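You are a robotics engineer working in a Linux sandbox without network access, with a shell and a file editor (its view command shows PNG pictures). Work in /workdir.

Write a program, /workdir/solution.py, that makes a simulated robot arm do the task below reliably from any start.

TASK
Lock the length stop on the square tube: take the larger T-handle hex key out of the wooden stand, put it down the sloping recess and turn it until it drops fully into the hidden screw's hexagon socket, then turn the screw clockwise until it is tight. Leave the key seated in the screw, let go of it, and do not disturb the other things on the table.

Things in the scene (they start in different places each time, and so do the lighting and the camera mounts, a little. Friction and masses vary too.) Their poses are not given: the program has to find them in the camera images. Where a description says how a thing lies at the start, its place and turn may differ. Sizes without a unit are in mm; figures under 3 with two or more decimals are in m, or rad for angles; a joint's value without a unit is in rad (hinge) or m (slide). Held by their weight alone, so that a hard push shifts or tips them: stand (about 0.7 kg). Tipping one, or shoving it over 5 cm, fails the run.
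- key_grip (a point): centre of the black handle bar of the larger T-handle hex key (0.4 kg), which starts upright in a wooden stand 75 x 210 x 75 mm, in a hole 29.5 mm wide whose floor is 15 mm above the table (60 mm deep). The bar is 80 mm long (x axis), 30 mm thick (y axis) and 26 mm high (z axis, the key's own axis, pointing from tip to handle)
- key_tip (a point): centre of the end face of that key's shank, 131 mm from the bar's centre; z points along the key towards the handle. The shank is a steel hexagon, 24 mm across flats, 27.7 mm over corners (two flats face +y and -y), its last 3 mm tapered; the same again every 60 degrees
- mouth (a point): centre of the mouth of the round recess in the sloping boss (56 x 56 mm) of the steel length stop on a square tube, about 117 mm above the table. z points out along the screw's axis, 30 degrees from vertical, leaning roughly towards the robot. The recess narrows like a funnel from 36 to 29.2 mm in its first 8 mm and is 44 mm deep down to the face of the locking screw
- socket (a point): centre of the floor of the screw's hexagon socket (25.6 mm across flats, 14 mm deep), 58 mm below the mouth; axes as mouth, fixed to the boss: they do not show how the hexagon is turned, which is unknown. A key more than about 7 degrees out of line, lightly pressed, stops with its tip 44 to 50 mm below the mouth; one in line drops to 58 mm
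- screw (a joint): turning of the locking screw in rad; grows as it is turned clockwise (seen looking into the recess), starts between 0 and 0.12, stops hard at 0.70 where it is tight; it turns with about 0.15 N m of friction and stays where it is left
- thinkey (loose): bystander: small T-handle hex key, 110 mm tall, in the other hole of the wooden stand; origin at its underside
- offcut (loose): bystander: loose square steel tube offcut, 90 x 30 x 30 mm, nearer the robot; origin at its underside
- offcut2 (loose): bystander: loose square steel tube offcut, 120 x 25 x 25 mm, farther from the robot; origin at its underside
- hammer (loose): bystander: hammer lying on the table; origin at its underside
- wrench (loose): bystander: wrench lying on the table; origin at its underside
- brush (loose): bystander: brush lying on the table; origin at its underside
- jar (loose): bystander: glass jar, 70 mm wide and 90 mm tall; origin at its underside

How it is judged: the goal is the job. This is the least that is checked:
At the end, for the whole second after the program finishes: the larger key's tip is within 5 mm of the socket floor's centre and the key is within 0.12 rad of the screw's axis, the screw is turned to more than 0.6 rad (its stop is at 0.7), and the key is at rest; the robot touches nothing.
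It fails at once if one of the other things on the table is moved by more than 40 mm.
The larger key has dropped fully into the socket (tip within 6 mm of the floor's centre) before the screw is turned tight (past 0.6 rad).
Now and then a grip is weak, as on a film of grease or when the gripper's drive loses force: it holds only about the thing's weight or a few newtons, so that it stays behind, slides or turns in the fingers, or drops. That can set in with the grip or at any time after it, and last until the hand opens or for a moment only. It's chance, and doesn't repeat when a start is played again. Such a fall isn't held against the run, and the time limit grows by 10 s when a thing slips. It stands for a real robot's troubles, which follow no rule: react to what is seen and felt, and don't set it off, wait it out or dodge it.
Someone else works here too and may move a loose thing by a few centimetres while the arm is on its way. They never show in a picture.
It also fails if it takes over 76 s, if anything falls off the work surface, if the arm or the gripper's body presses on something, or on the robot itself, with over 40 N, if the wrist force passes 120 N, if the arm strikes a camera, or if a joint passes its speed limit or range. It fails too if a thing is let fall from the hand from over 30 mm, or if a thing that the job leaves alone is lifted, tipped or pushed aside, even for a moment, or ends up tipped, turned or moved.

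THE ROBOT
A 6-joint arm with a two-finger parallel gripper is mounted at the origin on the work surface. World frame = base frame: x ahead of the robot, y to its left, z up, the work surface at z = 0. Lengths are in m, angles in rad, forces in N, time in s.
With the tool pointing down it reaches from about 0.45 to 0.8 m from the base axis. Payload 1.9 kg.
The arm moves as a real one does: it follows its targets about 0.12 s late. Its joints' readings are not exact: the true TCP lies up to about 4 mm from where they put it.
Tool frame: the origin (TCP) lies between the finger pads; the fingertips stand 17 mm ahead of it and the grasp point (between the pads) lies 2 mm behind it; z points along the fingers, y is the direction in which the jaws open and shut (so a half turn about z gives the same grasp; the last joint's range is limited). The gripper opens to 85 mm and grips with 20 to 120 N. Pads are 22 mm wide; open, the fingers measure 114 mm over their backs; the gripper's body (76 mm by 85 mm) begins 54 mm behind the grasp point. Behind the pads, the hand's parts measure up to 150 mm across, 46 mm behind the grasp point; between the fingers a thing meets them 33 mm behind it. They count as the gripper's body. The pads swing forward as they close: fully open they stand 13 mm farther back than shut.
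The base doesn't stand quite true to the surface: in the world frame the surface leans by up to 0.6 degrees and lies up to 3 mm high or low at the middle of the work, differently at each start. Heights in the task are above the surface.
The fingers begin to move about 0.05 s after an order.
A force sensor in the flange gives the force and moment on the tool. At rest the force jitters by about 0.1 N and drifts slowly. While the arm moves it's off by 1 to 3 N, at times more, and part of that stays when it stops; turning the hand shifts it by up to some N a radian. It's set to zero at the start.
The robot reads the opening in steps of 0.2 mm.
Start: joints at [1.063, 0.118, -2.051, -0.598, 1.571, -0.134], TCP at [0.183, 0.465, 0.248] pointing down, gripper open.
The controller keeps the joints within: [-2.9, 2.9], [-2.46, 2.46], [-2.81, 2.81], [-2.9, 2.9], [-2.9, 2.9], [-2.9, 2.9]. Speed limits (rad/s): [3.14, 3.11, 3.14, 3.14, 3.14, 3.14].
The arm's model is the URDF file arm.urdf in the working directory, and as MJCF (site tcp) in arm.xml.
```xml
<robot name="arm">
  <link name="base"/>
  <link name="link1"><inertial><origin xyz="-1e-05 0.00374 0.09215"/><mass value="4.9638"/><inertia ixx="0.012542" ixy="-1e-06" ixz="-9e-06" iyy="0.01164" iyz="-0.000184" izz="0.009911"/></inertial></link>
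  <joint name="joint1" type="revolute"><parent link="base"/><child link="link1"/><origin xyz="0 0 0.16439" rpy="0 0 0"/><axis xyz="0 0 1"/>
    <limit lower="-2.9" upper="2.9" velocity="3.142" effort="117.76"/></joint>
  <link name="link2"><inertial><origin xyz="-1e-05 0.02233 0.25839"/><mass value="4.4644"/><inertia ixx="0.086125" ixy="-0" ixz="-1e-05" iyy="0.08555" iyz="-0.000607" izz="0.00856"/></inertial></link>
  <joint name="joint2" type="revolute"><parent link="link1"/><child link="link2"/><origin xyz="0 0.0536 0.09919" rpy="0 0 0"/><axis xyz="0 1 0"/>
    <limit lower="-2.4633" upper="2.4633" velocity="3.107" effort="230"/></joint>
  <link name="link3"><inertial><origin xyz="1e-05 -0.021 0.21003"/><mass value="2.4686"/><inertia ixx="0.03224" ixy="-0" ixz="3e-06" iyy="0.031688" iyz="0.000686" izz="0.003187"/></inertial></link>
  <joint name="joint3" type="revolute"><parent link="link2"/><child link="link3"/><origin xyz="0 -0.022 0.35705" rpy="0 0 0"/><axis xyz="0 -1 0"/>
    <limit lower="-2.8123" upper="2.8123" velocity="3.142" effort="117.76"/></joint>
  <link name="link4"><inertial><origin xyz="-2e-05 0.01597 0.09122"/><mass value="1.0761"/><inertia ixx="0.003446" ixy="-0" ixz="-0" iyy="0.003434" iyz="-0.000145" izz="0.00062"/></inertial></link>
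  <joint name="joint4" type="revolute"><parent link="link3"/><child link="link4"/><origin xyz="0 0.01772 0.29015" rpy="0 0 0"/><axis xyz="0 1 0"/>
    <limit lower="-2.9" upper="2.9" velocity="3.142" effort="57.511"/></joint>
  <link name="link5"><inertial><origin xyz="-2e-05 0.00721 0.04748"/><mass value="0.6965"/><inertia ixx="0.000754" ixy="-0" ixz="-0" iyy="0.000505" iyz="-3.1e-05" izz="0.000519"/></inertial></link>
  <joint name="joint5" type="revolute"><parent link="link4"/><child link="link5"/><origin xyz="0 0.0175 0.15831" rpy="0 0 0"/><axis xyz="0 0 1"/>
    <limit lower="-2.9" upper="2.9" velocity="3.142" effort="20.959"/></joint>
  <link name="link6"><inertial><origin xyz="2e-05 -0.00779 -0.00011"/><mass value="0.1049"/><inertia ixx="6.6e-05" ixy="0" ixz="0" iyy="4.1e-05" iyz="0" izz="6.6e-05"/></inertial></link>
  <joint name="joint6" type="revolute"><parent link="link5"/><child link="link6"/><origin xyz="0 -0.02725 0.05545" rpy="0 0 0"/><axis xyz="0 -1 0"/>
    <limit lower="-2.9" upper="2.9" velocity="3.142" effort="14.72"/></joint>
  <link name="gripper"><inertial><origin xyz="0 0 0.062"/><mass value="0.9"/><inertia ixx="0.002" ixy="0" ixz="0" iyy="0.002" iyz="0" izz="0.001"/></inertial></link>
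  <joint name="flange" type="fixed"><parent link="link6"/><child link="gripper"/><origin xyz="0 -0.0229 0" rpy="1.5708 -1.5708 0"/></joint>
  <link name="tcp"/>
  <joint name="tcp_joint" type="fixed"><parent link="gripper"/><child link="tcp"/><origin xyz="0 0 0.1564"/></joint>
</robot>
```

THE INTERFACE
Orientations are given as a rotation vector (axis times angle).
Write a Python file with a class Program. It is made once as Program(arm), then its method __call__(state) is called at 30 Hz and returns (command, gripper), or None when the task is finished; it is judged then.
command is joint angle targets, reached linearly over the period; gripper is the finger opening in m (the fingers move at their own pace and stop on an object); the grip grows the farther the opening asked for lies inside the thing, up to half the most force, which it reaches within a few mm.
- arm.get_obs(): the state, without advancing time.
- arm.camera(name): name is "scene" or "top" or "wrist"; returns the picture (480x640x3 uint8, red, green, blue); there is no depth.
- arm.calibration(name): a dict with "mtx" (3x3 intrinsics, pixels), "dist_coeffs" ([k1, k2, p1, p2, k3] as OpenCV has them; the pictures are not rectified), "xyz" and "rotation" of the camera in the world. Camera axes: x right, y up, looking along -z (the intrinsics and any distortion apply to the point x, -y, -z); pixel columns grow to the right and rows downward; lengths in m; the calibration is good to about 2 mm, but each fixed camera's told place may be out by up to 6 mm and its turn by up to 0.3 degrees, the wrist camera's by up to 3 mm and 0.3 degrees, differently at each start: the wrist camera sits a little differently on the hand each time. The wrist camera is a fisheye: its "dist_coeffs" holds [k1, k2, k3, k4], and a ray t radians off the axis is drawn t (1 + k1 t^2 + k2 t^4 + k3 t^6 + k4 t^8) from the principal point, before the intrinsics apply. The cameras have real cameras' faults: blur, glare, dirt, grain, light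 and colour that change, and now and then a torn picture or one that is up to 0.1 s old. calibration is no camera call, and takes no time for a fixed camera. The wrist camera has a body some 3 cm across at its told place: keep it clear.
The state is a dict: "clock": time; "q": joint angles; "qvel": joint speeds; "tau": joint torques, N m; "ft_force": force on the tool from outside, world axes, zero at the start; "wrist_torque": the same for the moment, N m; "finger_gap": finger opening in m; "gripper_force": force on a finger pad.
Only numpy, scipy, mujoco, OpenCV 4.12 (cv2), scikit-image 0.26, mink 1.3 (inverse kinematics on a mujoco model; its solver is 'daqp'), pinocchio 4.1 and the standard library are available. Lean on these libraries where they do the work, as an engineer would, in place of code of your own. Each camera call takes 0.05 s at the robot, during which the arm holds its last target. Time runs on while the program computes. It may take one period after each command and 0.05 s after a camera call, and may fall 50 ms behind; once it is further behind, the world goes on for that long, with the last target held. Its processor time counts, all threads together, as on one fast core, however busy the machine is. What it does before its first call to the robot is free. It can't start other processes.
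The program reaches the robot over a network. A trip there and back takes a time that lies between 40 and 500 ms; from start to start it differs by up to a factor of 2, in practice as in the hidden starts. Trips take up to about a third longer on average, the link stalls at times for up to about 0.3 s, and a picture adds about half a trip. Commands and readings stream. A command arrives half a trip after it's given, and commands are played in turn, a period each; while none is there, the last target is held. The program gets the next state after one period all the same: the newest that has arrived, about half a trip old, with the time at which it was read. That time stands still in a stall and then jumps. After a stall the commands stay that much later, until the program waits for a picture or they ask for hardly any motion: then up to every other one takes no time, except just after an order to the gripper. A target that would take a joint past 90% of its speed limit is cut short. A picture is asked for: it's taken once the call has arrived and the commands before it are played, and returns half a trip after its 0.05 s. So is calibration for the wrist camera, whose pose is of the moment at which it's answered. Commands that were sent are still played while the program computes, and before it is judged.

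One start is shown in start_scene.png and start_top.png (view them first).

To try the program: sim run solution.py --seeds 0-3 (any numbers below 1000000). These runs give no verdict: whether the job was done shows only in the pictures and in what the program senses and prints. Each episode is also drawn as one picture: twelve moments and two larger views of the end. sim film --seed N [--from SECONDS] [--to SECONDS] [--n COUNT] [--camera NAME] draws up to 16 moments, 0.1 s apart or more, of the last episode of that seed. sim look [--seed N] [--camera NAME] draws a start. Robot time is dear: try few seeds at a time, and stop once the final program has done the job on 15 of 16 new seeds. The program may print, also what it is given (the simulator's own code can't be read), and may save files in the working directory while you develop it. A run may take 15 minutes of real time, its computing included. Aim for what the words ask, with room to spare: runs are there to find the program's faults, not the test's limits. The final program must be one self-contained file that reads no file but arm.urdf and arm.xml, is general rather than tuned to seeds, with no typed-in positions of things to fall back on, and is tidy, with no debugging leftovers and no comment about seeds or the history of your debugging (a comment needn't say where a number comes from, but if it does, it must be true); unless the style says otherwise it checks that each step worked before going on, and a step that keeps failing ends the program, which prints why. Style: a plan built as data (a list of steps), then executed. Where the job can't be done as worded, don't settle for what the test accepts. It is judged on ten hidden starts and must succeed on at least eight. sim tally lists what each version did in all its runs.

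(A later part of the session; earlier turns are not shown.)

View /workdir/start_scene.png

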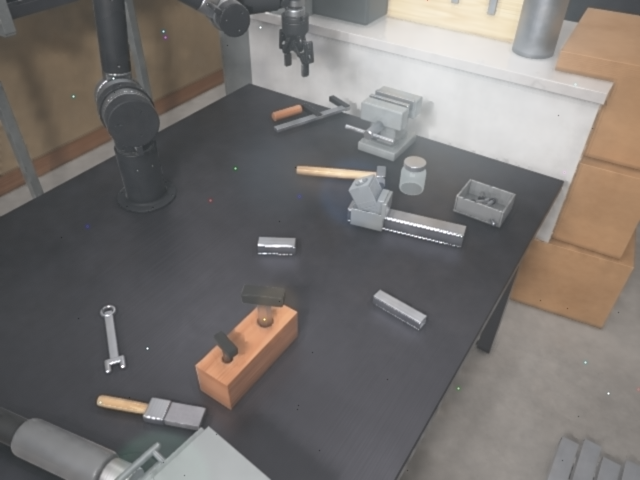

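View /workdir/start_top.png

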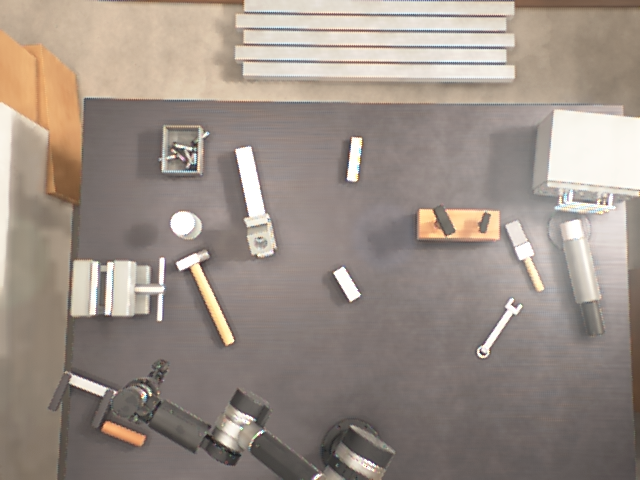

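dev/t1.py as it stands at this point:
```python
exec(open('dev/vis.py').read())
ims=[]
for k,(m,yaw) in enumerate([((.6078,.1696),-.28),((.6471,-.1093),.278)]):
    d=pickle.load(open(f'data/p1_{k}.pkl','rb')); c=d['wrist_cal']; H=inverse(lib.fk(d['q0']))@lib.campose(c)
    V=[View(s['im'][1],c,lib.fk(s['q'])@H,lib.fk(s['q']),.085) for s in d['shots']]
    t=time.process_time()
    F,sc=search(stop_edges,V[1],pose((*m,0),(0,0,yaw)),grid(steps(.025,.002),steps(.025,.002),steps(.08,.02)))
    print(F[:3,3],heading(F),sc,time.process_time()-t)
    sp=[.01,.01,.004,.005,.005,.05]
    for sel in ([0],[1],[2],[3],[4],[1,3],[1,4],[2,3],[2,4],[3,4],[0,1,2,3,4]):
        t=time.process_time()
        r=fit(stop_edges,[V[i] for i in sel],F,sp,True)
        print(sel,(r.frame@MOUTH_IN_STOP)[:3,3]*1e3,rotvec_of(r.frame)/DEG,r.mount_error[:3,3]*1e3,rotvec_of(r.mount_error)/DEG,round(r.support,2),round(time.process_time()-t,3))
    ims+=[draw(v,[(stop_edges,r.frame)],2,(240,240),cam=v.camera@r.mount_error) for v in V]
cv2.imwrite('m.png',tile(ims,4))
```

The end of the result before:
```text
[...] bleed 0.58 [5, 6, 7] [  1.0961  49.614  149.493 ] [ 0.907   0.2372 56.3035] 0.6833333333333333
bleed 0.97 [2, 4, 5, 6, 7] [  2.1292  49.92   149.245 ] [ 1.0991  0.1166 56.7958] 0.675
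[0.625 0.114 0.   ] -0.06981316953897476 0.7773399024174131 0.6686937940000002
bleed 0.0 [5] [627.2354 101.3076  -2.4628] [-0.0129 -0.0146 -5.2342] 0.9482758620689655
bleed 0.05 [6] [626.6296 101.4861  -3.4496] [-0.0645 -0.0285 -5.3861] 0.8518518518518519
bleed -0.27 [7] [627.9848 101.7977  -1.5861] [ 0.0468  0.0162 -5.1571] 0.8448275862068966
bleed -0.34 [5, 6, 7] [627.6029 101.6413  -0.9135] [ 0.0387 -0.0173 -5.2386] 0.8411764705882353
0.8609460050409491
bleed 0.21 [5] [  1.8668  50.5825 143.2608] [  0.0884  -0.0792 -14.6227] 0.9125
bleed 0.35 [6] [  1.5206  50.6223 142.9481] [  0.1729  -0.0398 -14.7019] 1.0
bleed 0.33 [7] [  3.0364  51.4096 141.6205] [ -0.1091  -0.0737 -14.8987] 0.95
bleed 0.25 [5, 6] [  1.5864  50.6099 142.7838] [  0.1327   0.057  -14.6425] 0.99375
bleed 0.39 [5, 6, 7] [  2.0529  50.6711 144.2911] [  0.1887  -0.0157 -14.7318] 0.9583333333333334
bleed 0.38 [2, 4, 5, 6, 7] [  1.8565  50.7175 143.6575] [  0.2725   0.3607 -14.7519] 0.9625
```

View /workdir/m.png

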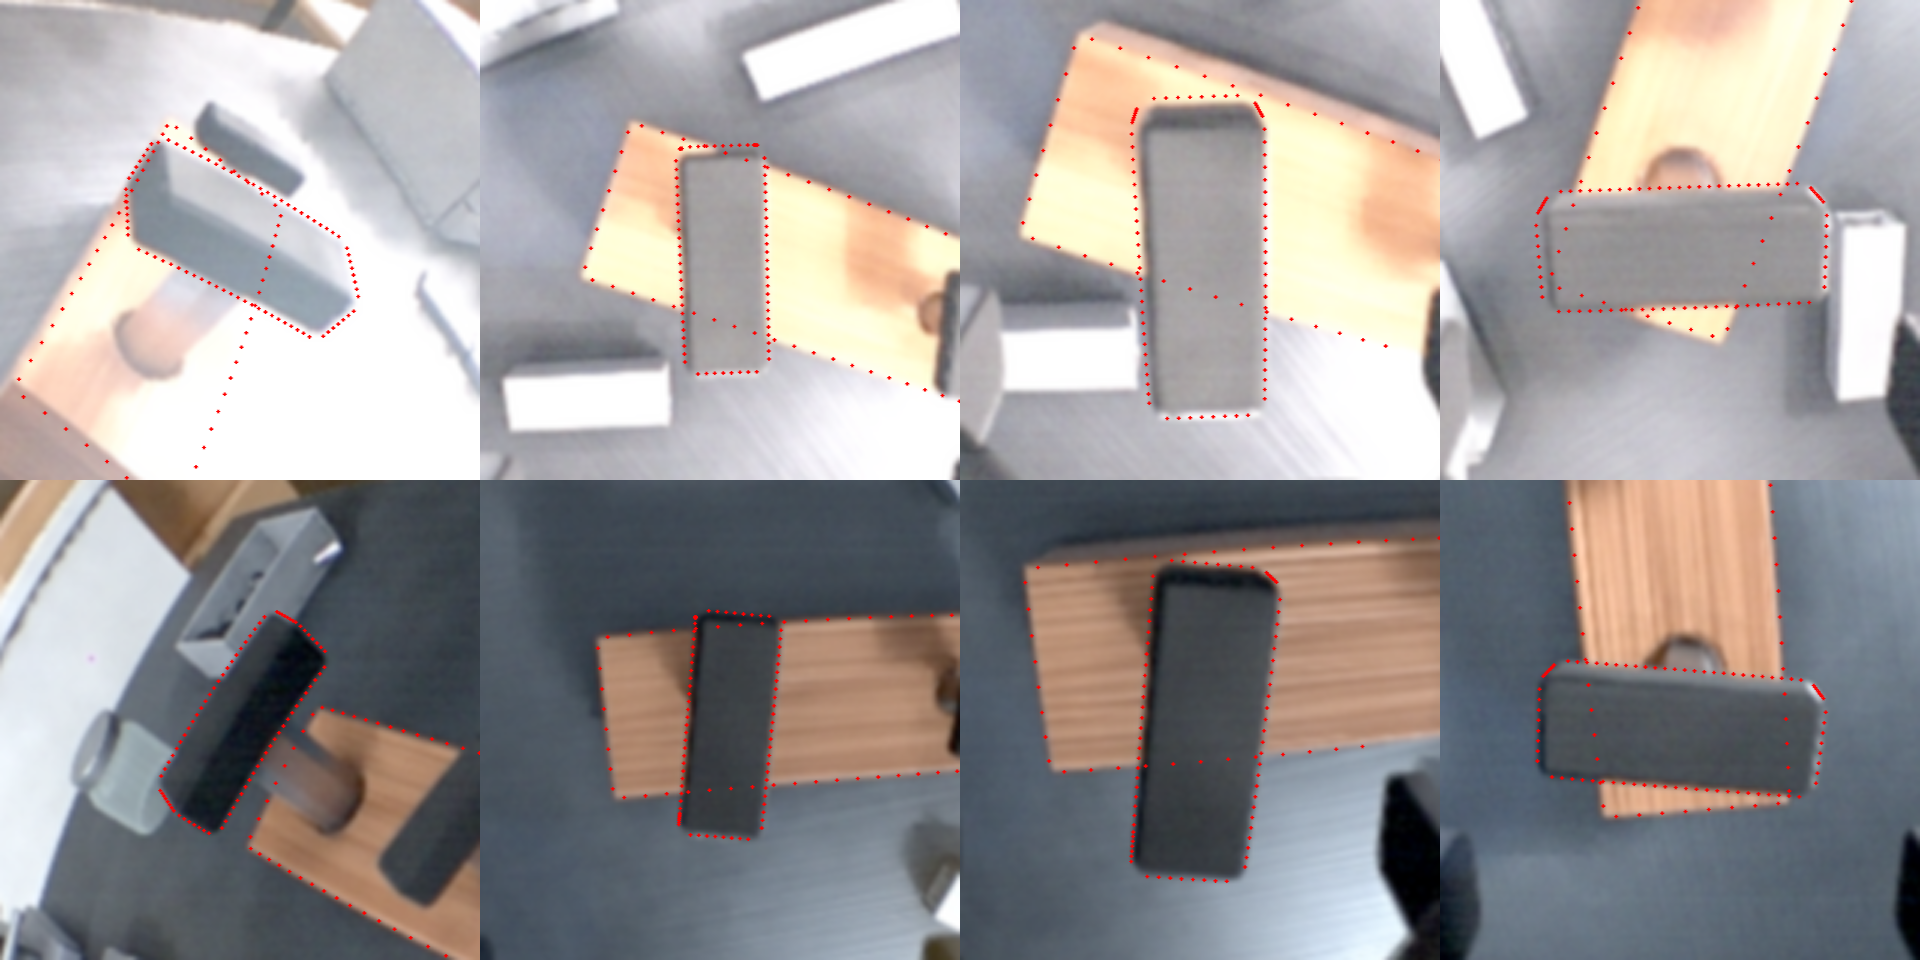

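```bash
cd /workdir; cat > dev/t3.py <<'E'
exec(open('dev/vis.py').read())
DBG=False
d=pickle.load(open(f'data/p1_0.pkl','rb')); ims=[]
def workspace(turns):
    g=grid(steps(.85,.007),steps(.85,.007),turns); r=np.hypot(g[:,0],g[:,1])
    return g[(r>.45)&(r<.8)&(g[:,0]>np.abs(g[:,1]))]
G1=workspace(steps(45*DEG,3*DEG)); G2=workspace(steps(88*DEG,5*DEG)); print(len(G1),len(G2))
fine=grid(steps(.008,.002),steps(.008,.002),steps(4*DEG,DEG))
for i in [1,4,7]+list(range(10,46)):
    top=View(cv2.imread(f'pics/look_{i}.png')[...,::-1],d['top_cal'],lib.campose(d['top_cal']))
    t=time.process_time()
    A,sa=search(stop_edges,top,np.eye(4),G1,1.3); A,sa=search(stop_edges,top,A,fine)
    B,sb=search(stand_edges,top,np.eye(4),G2,1.3); B,sb=search(stand_edges,top,B,fine)
    o=grid(steps(.006,.002),np.r_[steps(.006,.002)+.05,steps(.006,.002)-.05],steps(np.pi/2,4*DEG))
    K,sk=search(handle_edges,top,B@shift(z=.146),o)
    print(i,A[:2,3],round(heading(A)/DEG),round(sa,2),B[:2,3],round(heading(B)/DEG),round(sb,2),(inverse(B)@K)[:2,3],round(heading(K)/DEG),round(sk,2),round(time.process_time()-t,2))
    ims.append(draw(top,[(stop_edges,A),(stand_edges,B),(handle_edges,K)],1,(320,190),ctr=(.7,0,0)))
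cv2.imwrite('m.png',tile(ims,6))
E
python dev/t3.py
```

View /workdir/m.png

```text
216628 258556
1 [0.5956 0.1769] -17 0.72 [ 0.6608 -0.0425] 35 0.79 [-0.     0.048] 51 0.56 0.81
4 [ 0.6504 -0.1171] 16 0.87 [0.6298 0.096 ] -5 0.79 [0.002 0.052] -13 0.6 0.7
7 [0.6401 0.232 ] -15 0.56 [ 0.623 -0.147] -12 0.68 [0.002 0.048] -16 0.47 0.7
10 [ 0.543 -0.126] 1 0.82 [0.593  0.1748] 3 0.74 [-0.002  0.052] -1 0.7 0.68
11 [0.6095 0.0719] -15 0.79 [ 0.6284 -0.2637] -9 0.81 [-0.    0.05] -13 0.75 0.78
12 [ 0.6024 -0.178 ] -7 0.86 [0.6042 0.1488] -5 0.8 [0.    0.048] -9 0.53 0.73
13 [0.5738 0.25  ] -5 0.67 [ 0.6108 -0.0652] -6 0.73 [0.   0.05] -30 0.51 0.71
14 [ 0.523  -0.2166] -11 0.8 [0.6211 0.0555] 14 0.75 [-0.     0.052] 2 0.69 0.76
15 [0.5154 0.3186] 8 0.77 [ 0.6515 -0.1209] 14 0.79 [-0.002  0.048] -2 0.66 0.69
16 [ 0.546 -0.21 ] 11 0.39 [0.554  0.0543] 30 0.51 [0.006 0.052] 2 0.34 0.7
17 [0.6343 0.0641] -13 0.77 [ 0.5672 -0.25  ] -4 0.79 [0.    0.048] 0 0.64 0.75
18 [0.5231 0.1125] -16 0.71 [ 0.533  -0.1147] -24 0.74 [0.   0.05] -12 0.67 0.74
19 [ 0.5219 -0.1618] -11 0.78 [0.688  0.0908] -4 0.69 [0.004 0.05 ] -24 0.51 0.75
20 [ 0.4944 -0.0386] -8 0.75 [0.6488 0.1628] 3 0.54 [0.002 0.052] -17 0.37 0.82
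21 [ 0.5635 -0.2492] 11 0.86 [0.647  0.2173] -4 0.8 [0.   0.05] 4 0.58 0.74
22 [0.6071 0.1686] -17 0.8 [ 0.5945 -0.2912] -35 0.78 [-0.002  0.05 ] -31 0.58 0.74
23 [ 0.593  -0.3289] -4 0.78 [0.524  0.1863] 26 0.68 [0.002 0.05 ] 6 0.42 0.82
24 [0.5716 0.0802] -6 0.82 [ 0.5742 -0.17  ] 3 0.82 [0.002 0.05 ] -21 0.62 0.7
25 [ 0.5484 -0.2506] -16 0.61 [0.5833 0.2186] -9 0.79 [0.004 0.052] 11 0.63 0.71
26 [ 0.6039 -0.2525] -15 0.83 [0.6746 0.1969] 15 0.75 [-0.002  0.05 ] 11 0.63 0.73
27 [ 0.564 -0.191] 1 0.82 [0.7056 0.0948] 19 0.7 [-0.002  0.048] 11 0.58 0.67
28 [0.6615 0.1358] -13 0.79 [ 0.6155 -0.1932] -34 0.76 [-0.     0.048] -6 0.72 0.67
29 [ 0.6138 -0.2222] 5 0.85 [0.6176 0.0257] -11 0.77 [0.   0.05] -11 0.68 0.67
30 [0.567 0.287] -15 0.74 [ 0.5976 -0.2298] -19 0.76 [-0.    0.05] -43 0.7 0.66
31 [ 0.5558 -0.2628] -1 0.83 [0.5492 0.2114] -21 0.79 [0.    0.052] 11 0.53 0.65
32 [0.6771 0.1421] -3 0.79 [ 0.572  -0.1887] -9 0.69 [0.002 0.05 ] -17 0.51 0.66
33 [0.5268 0.1982] 6 0.84 [ 0.6526 -0.2321] -35 0.77 [0.    0.048] -7 0.73 0.81
34 [ 0.614  -0.1538] -7 0.8 [0.609 0.035] -22 0.81 [0.002 0.05 ] -2 0.8 0.69
35 [0.5422 0.2952] -17 0.7 [ 0.6063 -0.0973] 32 0.81 [0.002 0.048] 44 0.55 0.81
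36 [0.5092 0.1842] -8 0.75 [ 0.607 -0.343] 1 0.8 [0.   0.05] 25 0.68 0.73
37 [0.5718 0.1418] 5 0.85 [ 0.5663 -0.0299] -18 0.81 [-0.     0.052] 6 0.66 0.72
38 [ 0.59  -0.306] -2 0.7 [0.6818 0.0735] -23 0.61 [0.   0.05] -11 0.49 0.84
39 [ 0.6858 -0.191 ] -5 0.85 [0.6254 0.1246] 14 0.78 [-0.004  0.05 ] 22 0.71 0.73
40 [ 0.653  -0.1683] -10 0.83 [0.7275 0.0789] 15 0.74 [0.    0.052] -5 0.67 0.65
41 [0.4788 0.2138] 3 0.78 [ 0.5557 -0.1547] 30 0.78 [-0.002  0.044] 42 0.5 0.64
42 [ 0.5219 -0.2068] 16 0.88 [0.524  0.0997] 27 0.82 [0.002 0.054] 55 0.69 0.66
43 [0.63  0.273] -4 0.77 [ 0.5826 -0.2403] -9 0.78 [0.   0.05] -1 0.75 0.66
44 [ 0.6184 -0.3188] 7 0.75 [0.604 0.171] 1 0.79 [0.002 0.054] -11 0.63 0.66
45 [0.6109 0.0511] 4 0.88 [ 0.6842 -0.1378] -6 0.7 [0.002 0.046] 6 0.6 0.78
```

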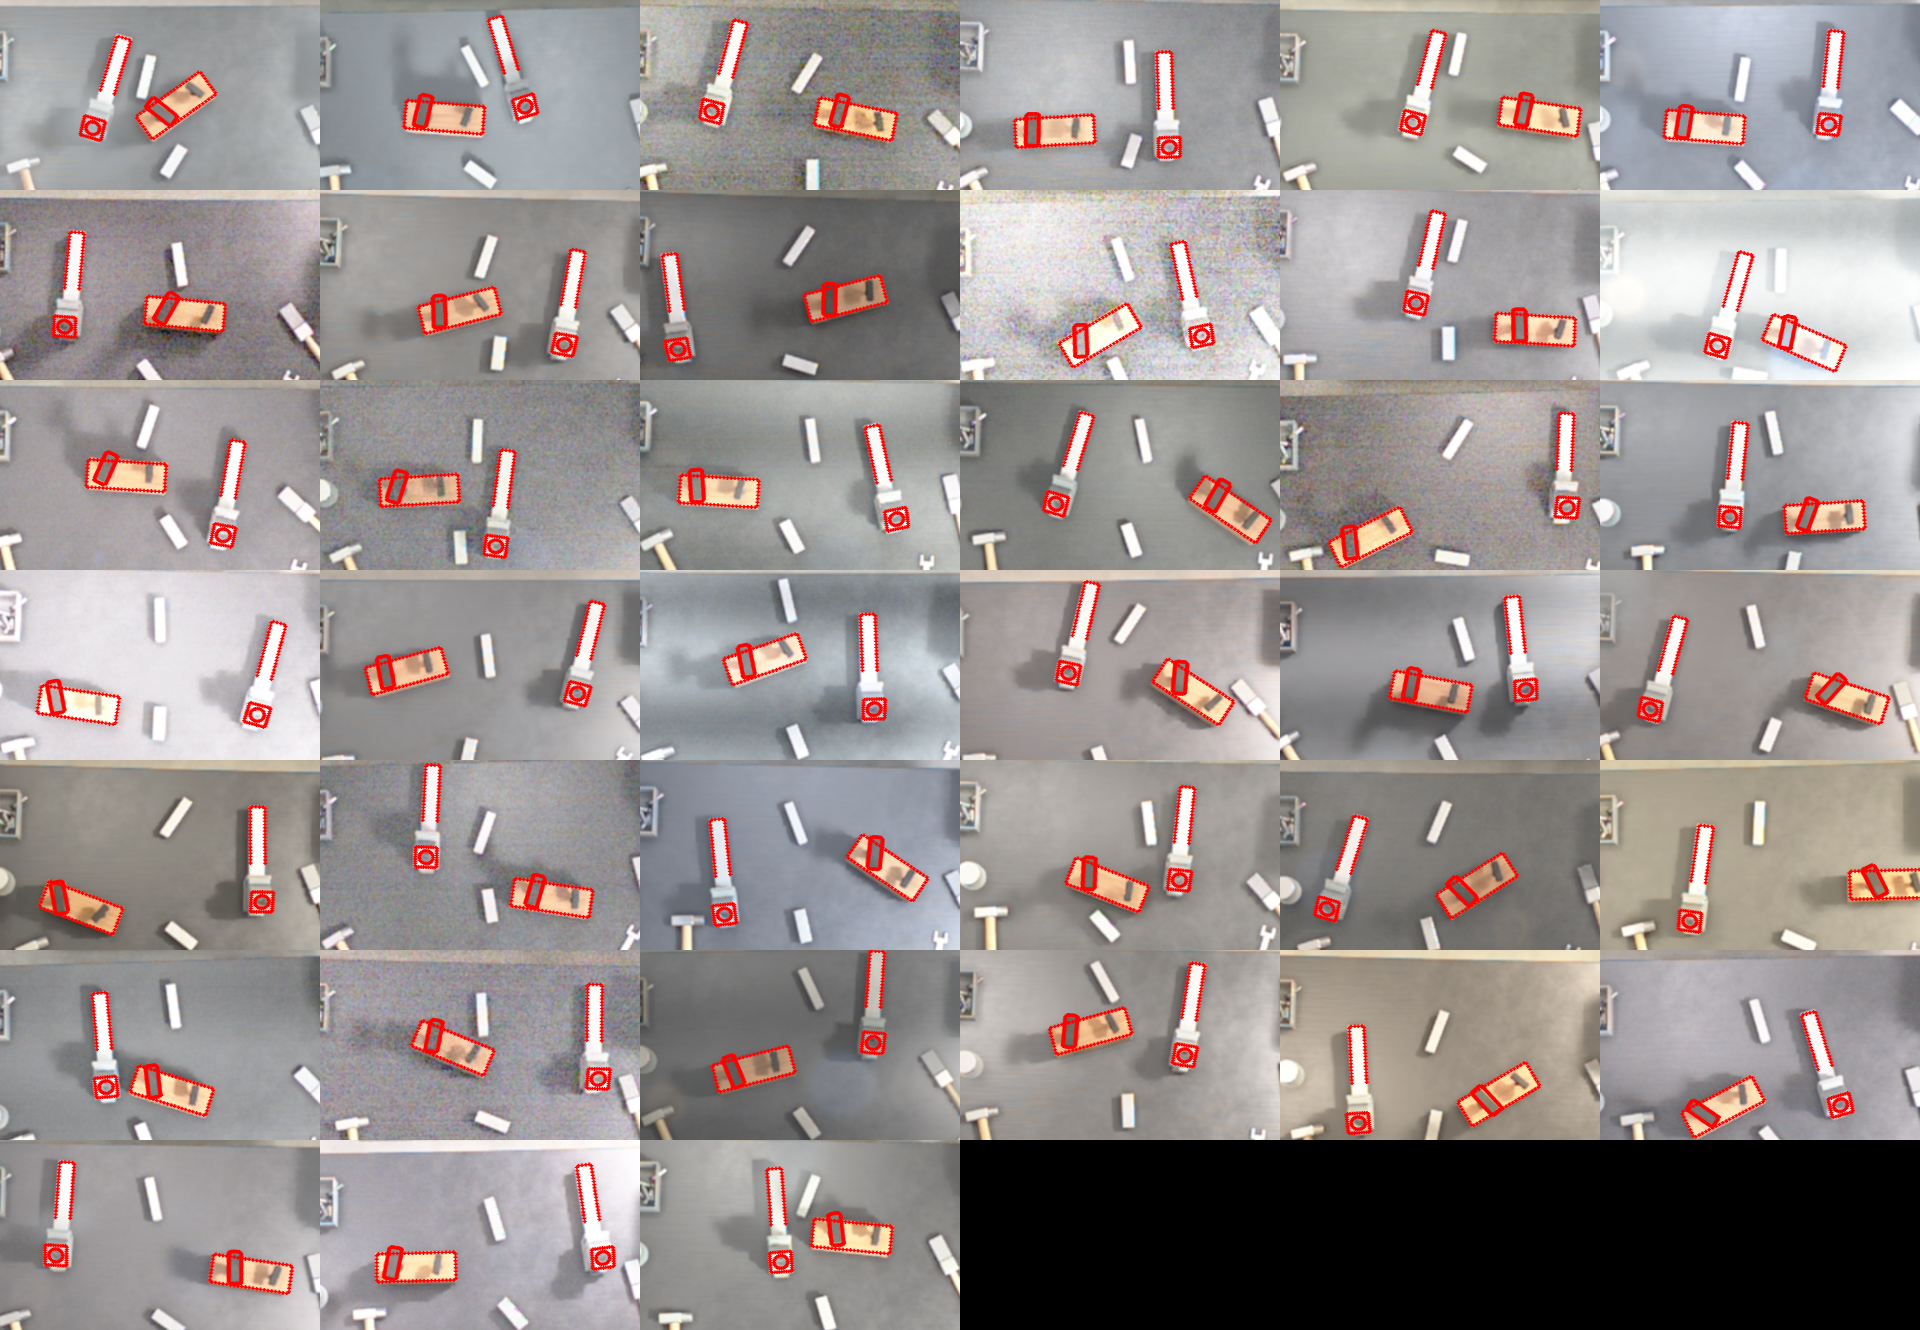

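```bash
cd /workdir; sed -i "/if DBG/d" src/b_vision.py; cat > src/c_robot.py <<'E'


# ---------------------------------------------------------------- the robot

def smooth(u):
    return u ** 3 * (10 - 15 * u + 6 * u * u)


def between(start, goal, share):
    """The pose that lies the given share of the straight way from `start` to `goal`."""
    result = start @ pose(rotvec=share * rotvec_of(inverse(start) @ goal))
    result[:3, 3] += share * (goal[:3, 3] - start[:3, 3])
    return result


class Robot:
    """Motions are generators that yield one command a period."""

    JOINT_LIMITS = np.array([2.9, 2.46, 2.81, 2.9, 2.9, 2.9])

    def __init__(self, arm):
        self.arm = arm
        self.kinematics = mink.Configuration(mujoco.MjModel.from_xml_path("arm.xml"))
        self.task = mink.FrameTask("tcp", "site", position_cost=1.0, orientation_cost=0.3)
        self.state = arm.get_obs()
        self.joints = np.array(self.state["q"])
        self.target = self.forward(self.joints)
        self.opening = 85 * MM
        self.wrenches = deque(maxlen=8)
        self.lenses = {name: arm.calibration(name) for name in ("top", "scene", "wrist")}
        self.mount = inverse(self.target) @ self.told_pose("wrist")

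    def told_pose(self, name):
        return pose(self.lenses[name]["xyz"], self.lenses[name]["rotation"]) @ FLIP

    def forward(self, joints):
        self.kinematics.update(np.array(joints))
        return self.kinematics.get_transform_frame_to_world("tcp", "site").as_matrix()

    def solve(self, tool, joints):
        """The joint angles next to `joints` that give this tool pose, or None."""
        self.kinematics.update(np.array(joints))
        self.task.set_target(mink.SE3.from_matrix(tool))
        for _ in range(40):
            change = mink.solve_ik(self.kinematics, [self.task], 1.0, "daqp", damping=1e-6, limits=[])
            size = np.abs(change).max()
            self.kinematics.integrate_inplace(change * min(1, 0.4 / (size + 1e-12)), 1.0)
            if size < 2e-3:
                joints = self.kinematics.q.copy()
                return joints if np.all(np.abs(joints) < self.JOINT_LIMITS - 0.03) else None
        return None

    def update(self, state):
        self.state = state
        self.wrenches.append(np.r_[state["ft_force"], state["wrist_torque"]])

    @property
    def tool(self):
        return self.forward(self.state["q"])

    @property
    def gap(self):
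        return self.state["finger_gap"]

    def wrench(self, count):
        return np.mean(list(self.wrenches)[-count:], axis=0)

    def look(self, name="wrist"):
        picture = self.arm.camera(name)
        if name != "wrist":
            return View(picture, self.lenses[name], self.told_pose(name))
        self.state = self.arm.get_obs()
        tool = self.tool
        return View(picture, self.lenses[name], tool @ self.mount, tool, self.gap)

    def command(self, tool):
        joints = self.solve(tool, self.joints)
        if joints is None or np.abs(joints - self.joints).max() > 2.6 * PERIOD:
            raise StepFailed("the arm cannot follow the path")
        self.joints, self.target = joints, tool
        yield self.joints, self.opening

    def hold(self, seconds):
        for _ in range(round(seconds / PERIOD)):
            yield self.joints, self.opening

    def move(self, goal, speed=0.35, spin=1.1, watch=None):
        """Move the tool straight to `goal` at these mean speeds, calling `watch` all the way."""
        start = self.target
        way = inverse(start) @ goal
        seconds = max(np.linalg.norm(way[:3, 3]) / speed, np.linalg.norm(rotvec_of(way)) / spin)
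        count = round(np.hypot(seconds, 0.5) / PERIOD)
        for index in range(count):
            if watch:
                watch()
            yield from self.command(between(start, goal, smooth((index + 1) / count)))

    def settle(self):
        """Wait until the readings show the arm at rest on its target."""
        for _ in range(45):
            yield self.joints, self.opening
            if np.abs(self.state["q"] - self.joints).max() < 2e-3 and np.abs(self.state["qvel"]).max() < 0.01:
                return

    def grip(self, opening):
        """Order an opening and wait until the fingers have moved and stopped."""
        self.opening = opening
        gaps = deque([self.gap], maxlen=4)
        before, clock = self.gap, None
        for _ in range(75):
            yield self.joints, self.opening
            if self.state["clock"] != clock:
                clock = self.state["clock"]
                gaps.append(self.gap)
            if abs(self.gap - opening) < MM or (abs(self.gap - before) > 2 * MM and np.ptp(gaps) < 0.3 * MM):
                return
E
cat > dev/log.py <<'E'

import os,pickle,time
LOG=dict(t=[],q=[],qc=[],w=[],gap=[],gf=[],op=[],tau=[],tag=[],views=[],notes=[]); TAG=['']
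_look=Robot.look
def look(self,name='wrist'):
    cam=self.arm.camera; box=[]
    class A:
        def camera(_,n): box.append(cam(n)); return box[0]
        get_obs=staticmethod(self.arm.get_obs)
    arm=self.arm; self.arm=A(); v=_look(self,name); self.arm=arm
    LOG['views'].append(dict(name=name,tag=TAG[0],t=self.state['clock'],args=(box[0],v.lens,v.camera,v.hand,v.gap))); return v
Robot.look=look
_Program=Program
class Program(_Program):
    def __call__(self,s):
        try: out=_Program.__call__(self,s)
        except Exception:
            import traceback; traceback.print_exc(); print(traceback.format_exc()); out=None
        if out is not None:
            for k,v in dict(t=s['clock'],q=s['q'],qc=out[0],w=np.r_[s['ft_force'],s['wrist_torque']],gap=s['finger_gap'],gf=s['gripper_force'],op=out[1],tau=s['tau'],tag=TAG[0]).items(): LOG[k].append(v)
        if out is None:
            name='data/r_%d.pkl'%(time.time_ns()//10**6%10**7)
            LOG['job']={k:v for k,v in vars(self.job).items() if isinstance(v,(np.ndarray,float,int))}
            pickle.dump(LOG,open(name,'wb')); print('log',name)
        return out
E
cat > dev/exp1.py <<'E'

def workspace(turns):
    g=grid(steps(.85,.007),steps(.85,.007),turns); r=np.hypot(g[:,0],g[:,1])
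    return g[(r>.45)&(r<.8)&(g[:,0]>np.abs(g[:,1]))]
G1=workspace(steps(45*DEG,3*DEG)); G2=workspace(steps(88*DEG,5*DEG))
class Job:
  def run(s,r):
    top=r.look('top')
    A,sa=search(stop_edges,top,np.eye(4),G1,1.3); B,sb=search(stand_edges,top,np.eye(4),G2,1.3)
    K,sk=search(handle_edges,top,B@shift(z=.146),grid(steps(.008,.002),np.r_[steps(.008,.002)+.05,steps(.008,.002)-.05],steps(np.pi/2,4*DEG)))
    TAG[0]='tostop'
    yield from r.move(shift(z=.06)@r.target)
    side=1 if heading(A)>0 else -1
    V=[]
    for spin in (0,side*np.pi/2):
        yield from r.move(A@MOUTH_IN_STOP@shift(z=.1)@turn(z=-spin)@FLIP@shift(x=-.02)); yield from r.settle()
        V.append(r.look())
        if spin==0:
            A,sc=search(stop_edges,V[0],A,grid(steps(.025,.002),steps(.025,.002),steps(.08,.02)))
    f=fit(stop_edges,V,A,[.01,.01,.004,.005,.005,.05],True); r.mount=r.mount@f.mount_error; s.mouth=f.frame@MOUTH_IN_STOP
    print(r.joints,f.support,f.mount_error[:3,3],s.mouth[:3,3])
    TAG[0]='tokey'
    yield from r.move(K@shift(z=.09)@FLIP@shift(x=-.02)); yield from r.settle()
    v=r.look(); B,sb=search(stand_edges,v,B,grid(steps(.05,.003),steps(.05,.003),steps(.2,.025)),1.5)
    fb=fit(stand_edges,[v],B,[.01,.01,.004,.005,.005,.05]); B=fb.frame
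    K,sk=search(handle_edges,v,B@shift(0,.05,.146),grid(steps(.006,.002),steps(.006,.002),steps(np.pi/2,3*DEG)))
    fk=fit(handle_edges,[v],K,[.005,.005,.001,.01,.01,.1]); K=fk.frame; print(fb.support,fk.support,(inverse(B)@K)[:3,3])
    r.opening=.06
    yield from r.move(K@shift(z=.04)@FLIP); yield from r.settle(); v=r.look()
    fk=fit(handle_edges,[v],K,[.005,.005,.001,.01,.01,.1]); K=fk.frame; print(fk.support,(inverse(B)@K)[:3,3]); s.key=K
    TAG[0]='down'
    yield from r.move(K@FLIP@shift(z=.005),.1); yield from r.settle(); r.look()
    TAG[0]='grip'
    yield from r.grip(.015); yield from r.hold(.3); r.look()
    s.held=held=inverse(r.tool)@K@shift(z=-KEY_LENGTH)
    TAG[0]='lift'
    yield from r.move(shift(z=.14)@r.target,.1); yield from r.settle(); yield from r.hold(.3); r.look()
    TAG[0]='carry'
    at=lambda d,a: s.mouth@shift(z=-d)@turn(z=a)@inverse(held)
    a=-side*np.pi/2
    yield from r.move(at(-.045,a),.2); yield from r.move(at(-.008,a),.1); yield from r.settle(); TAG[0]='tare'; yield from r.hold(.5); r.look(); r.look('scene')
    w0=r.wrench(8); d=-.008; ax=s.mouth[:3,2]
    TAG[0]='insert'
    for i in range(450):
        F=(r.wrench(2)-w0)[:3]
        if F@ax>12 or np.linalg.norm(F)>30 or d>.062: break
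        d+=(.004 if d<.01 or d>.039 else .01)*PERIOD
        yield from r.command(at(d,a))
    yield from r.hold(.7); TAG[0]='search'
    for i in range(200):
        w=r.wrench(2)-w0
        if abs(w[3:]@ax)>.7 or np.linalg.norm(w[:3])>50 or d>.063: break
        d+=np.clip((10-w[:3]@ax)*.0003,-.004,.004)*PERIOD; a+=.2*PERIOD
        yield from r.command(at(d,a))
    TAG[0]='tighten'
    for i in range(200):
        w=r.wrench(2)-w0
        if abs(w[3:]@ax)>1. and i>20 or np.linalg.norm(w[:3])>50: break
        d+=np.clip((5-w[:3]@ax)*.0003,-.004,.004)*PERIOD; a-=.25*PERIOD
        yield from r.command(at(d,a))
    yield from r.hold(.6); r.look(); TAG[0]='release'
    yield from r.grip(.06); r.look()
    yield from r.move(r.target@shift(z=-.06),.1); yield from r.settle(); r.look(); r.look('scene')
class Program:
    def __init__(s,arm):
        s.r=Robot(arm); s.job=Job(); s.g=s.job.run(s.r)
    def __call__(s,st):
        s.r.update(st); return next(s.g,None)
E
cat src/a_head.py src/b_vision.py src/c_robot.py dev/exp1.py dev/log.py > dev/run.py; sim run dev/run.py --seeds 2-3; python -c "import matplotlib; print(matplotlib.__version__)"
```

```text
seed 2: ran (48.3 s, 0.87 s of it while the program computed)
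  peaks (forces smoothed over 0.04 s; joint_speed as a share of its limit): {'wrist_N': 29.56, 'joint_speed': 0.63}
  printed:
    [ 0.36711298  0.6338688  -2.05000446 -1.55537213  1.28075727 -1.02753298] 0.865 [ 0.00060863 -0.00202268 -0.00069617] [0.62677443 0.23773417 0.11593137]
    0.896551724137931 0.9875 [0.00053771 0.04962598 0.14575326]
    0.925 [0.00060061 0.04977513 0.14575285]
    log data/r_4465716.pkl
seed 3: ran (4.36 s, 0.82 s of it while the program computed)
  peaks (forces smoothed over 0.04 s; joint_speed as a share of its limit): {'wrist_N': 4.1, 'joint_speed': 0.72}
  printed:
    Traceback (most recent call last):
      File "/workdir/dev/run.py", line 513, in __call__
        try: out=_Program.__call__(self,s)
                 ~~~~~~~~~~~~~~~~~^^^^^^^^
      File "/workdir/dev/run.py", line 497, in __call__
        s.r.update(st); return next(s.g,None)
                               ~~~~^^^^^^^^^^
      File "/workdir/dev/run.py", line 445, in run
        yield from r.move(A@MOUTH_IN_STOP@shift(z=.1)@turn(z=-spin)@FLIP@shift(x=-.02)); yield from r.settle()
        ^^^^^^^^^^^^^^^^^^^^^^^^^^^^^^^^^^^^^^^^^^^^^^^^^^^^^^^^^^^^^^^^^^^^^^^^^^^^^^^
      File "/workdir/dev/run.py", line 409, in move
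        yield from self.command(between(start, goal, smooth((index + 1) / count)))
      File "/workdir/dev/run.py", line 392, in command
        raise StepFailed("the arm cannot follow the path")
    program.StepFailed: the arm cannot follow the path
    Traceback (most recent call last):
      File "/workdir/dev/run.py", line 513, in __call__
        try: out=_Program.__call__(self,s)
                 ~~~~~~~~~~~~~~~~~^^^^^^^^
      File "/workdir/dev/run.py", line 497, in __call__
        s.r.update(st); return next(s.g,None)
                               ~~~~^^^^^^^^^^
      File "/workdir/dev/run.py", line 445, in run
        yield from r.move(A@MOUTH_IN_STOP@shift(z=.1)@turn(z=-spin)@FLIP@shift(x=-.02)); yield from r.settle()
        ^^^^^^^^^^^^^^^^^^^^^^^^^^^^^^^^^^^^^^^^^^^^^^^^^^^^^^^^^^^^^^^^^^^^^^^^^^^^^^^
      File "/workdir/dev/run.py", line 409, in move
        yield from self.command(between(start, goal, smooth((index + 1) / count)))
      File "/workdir/dev/run.py", line 392, in command
        raise StepFailed("the arm cannot follow the path")
    program.StepFailed: the arm cannot follow the path
    
    log data/r_4426552.pkl
seed 2 drawn, picture: /workdir/pics/film_6_2.png
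seed 3 drawn, picture: /workdir/pics/film_6_3.png
2 run
Traceback (most recent call last):
  File "<string>", line 1, in <module>
    import matplotlib; print(matplotlib.__version__)
    ^^^^^^^^^^^^^^^^^
ModuleNotFoundError: No module named 'matplotlib'
```

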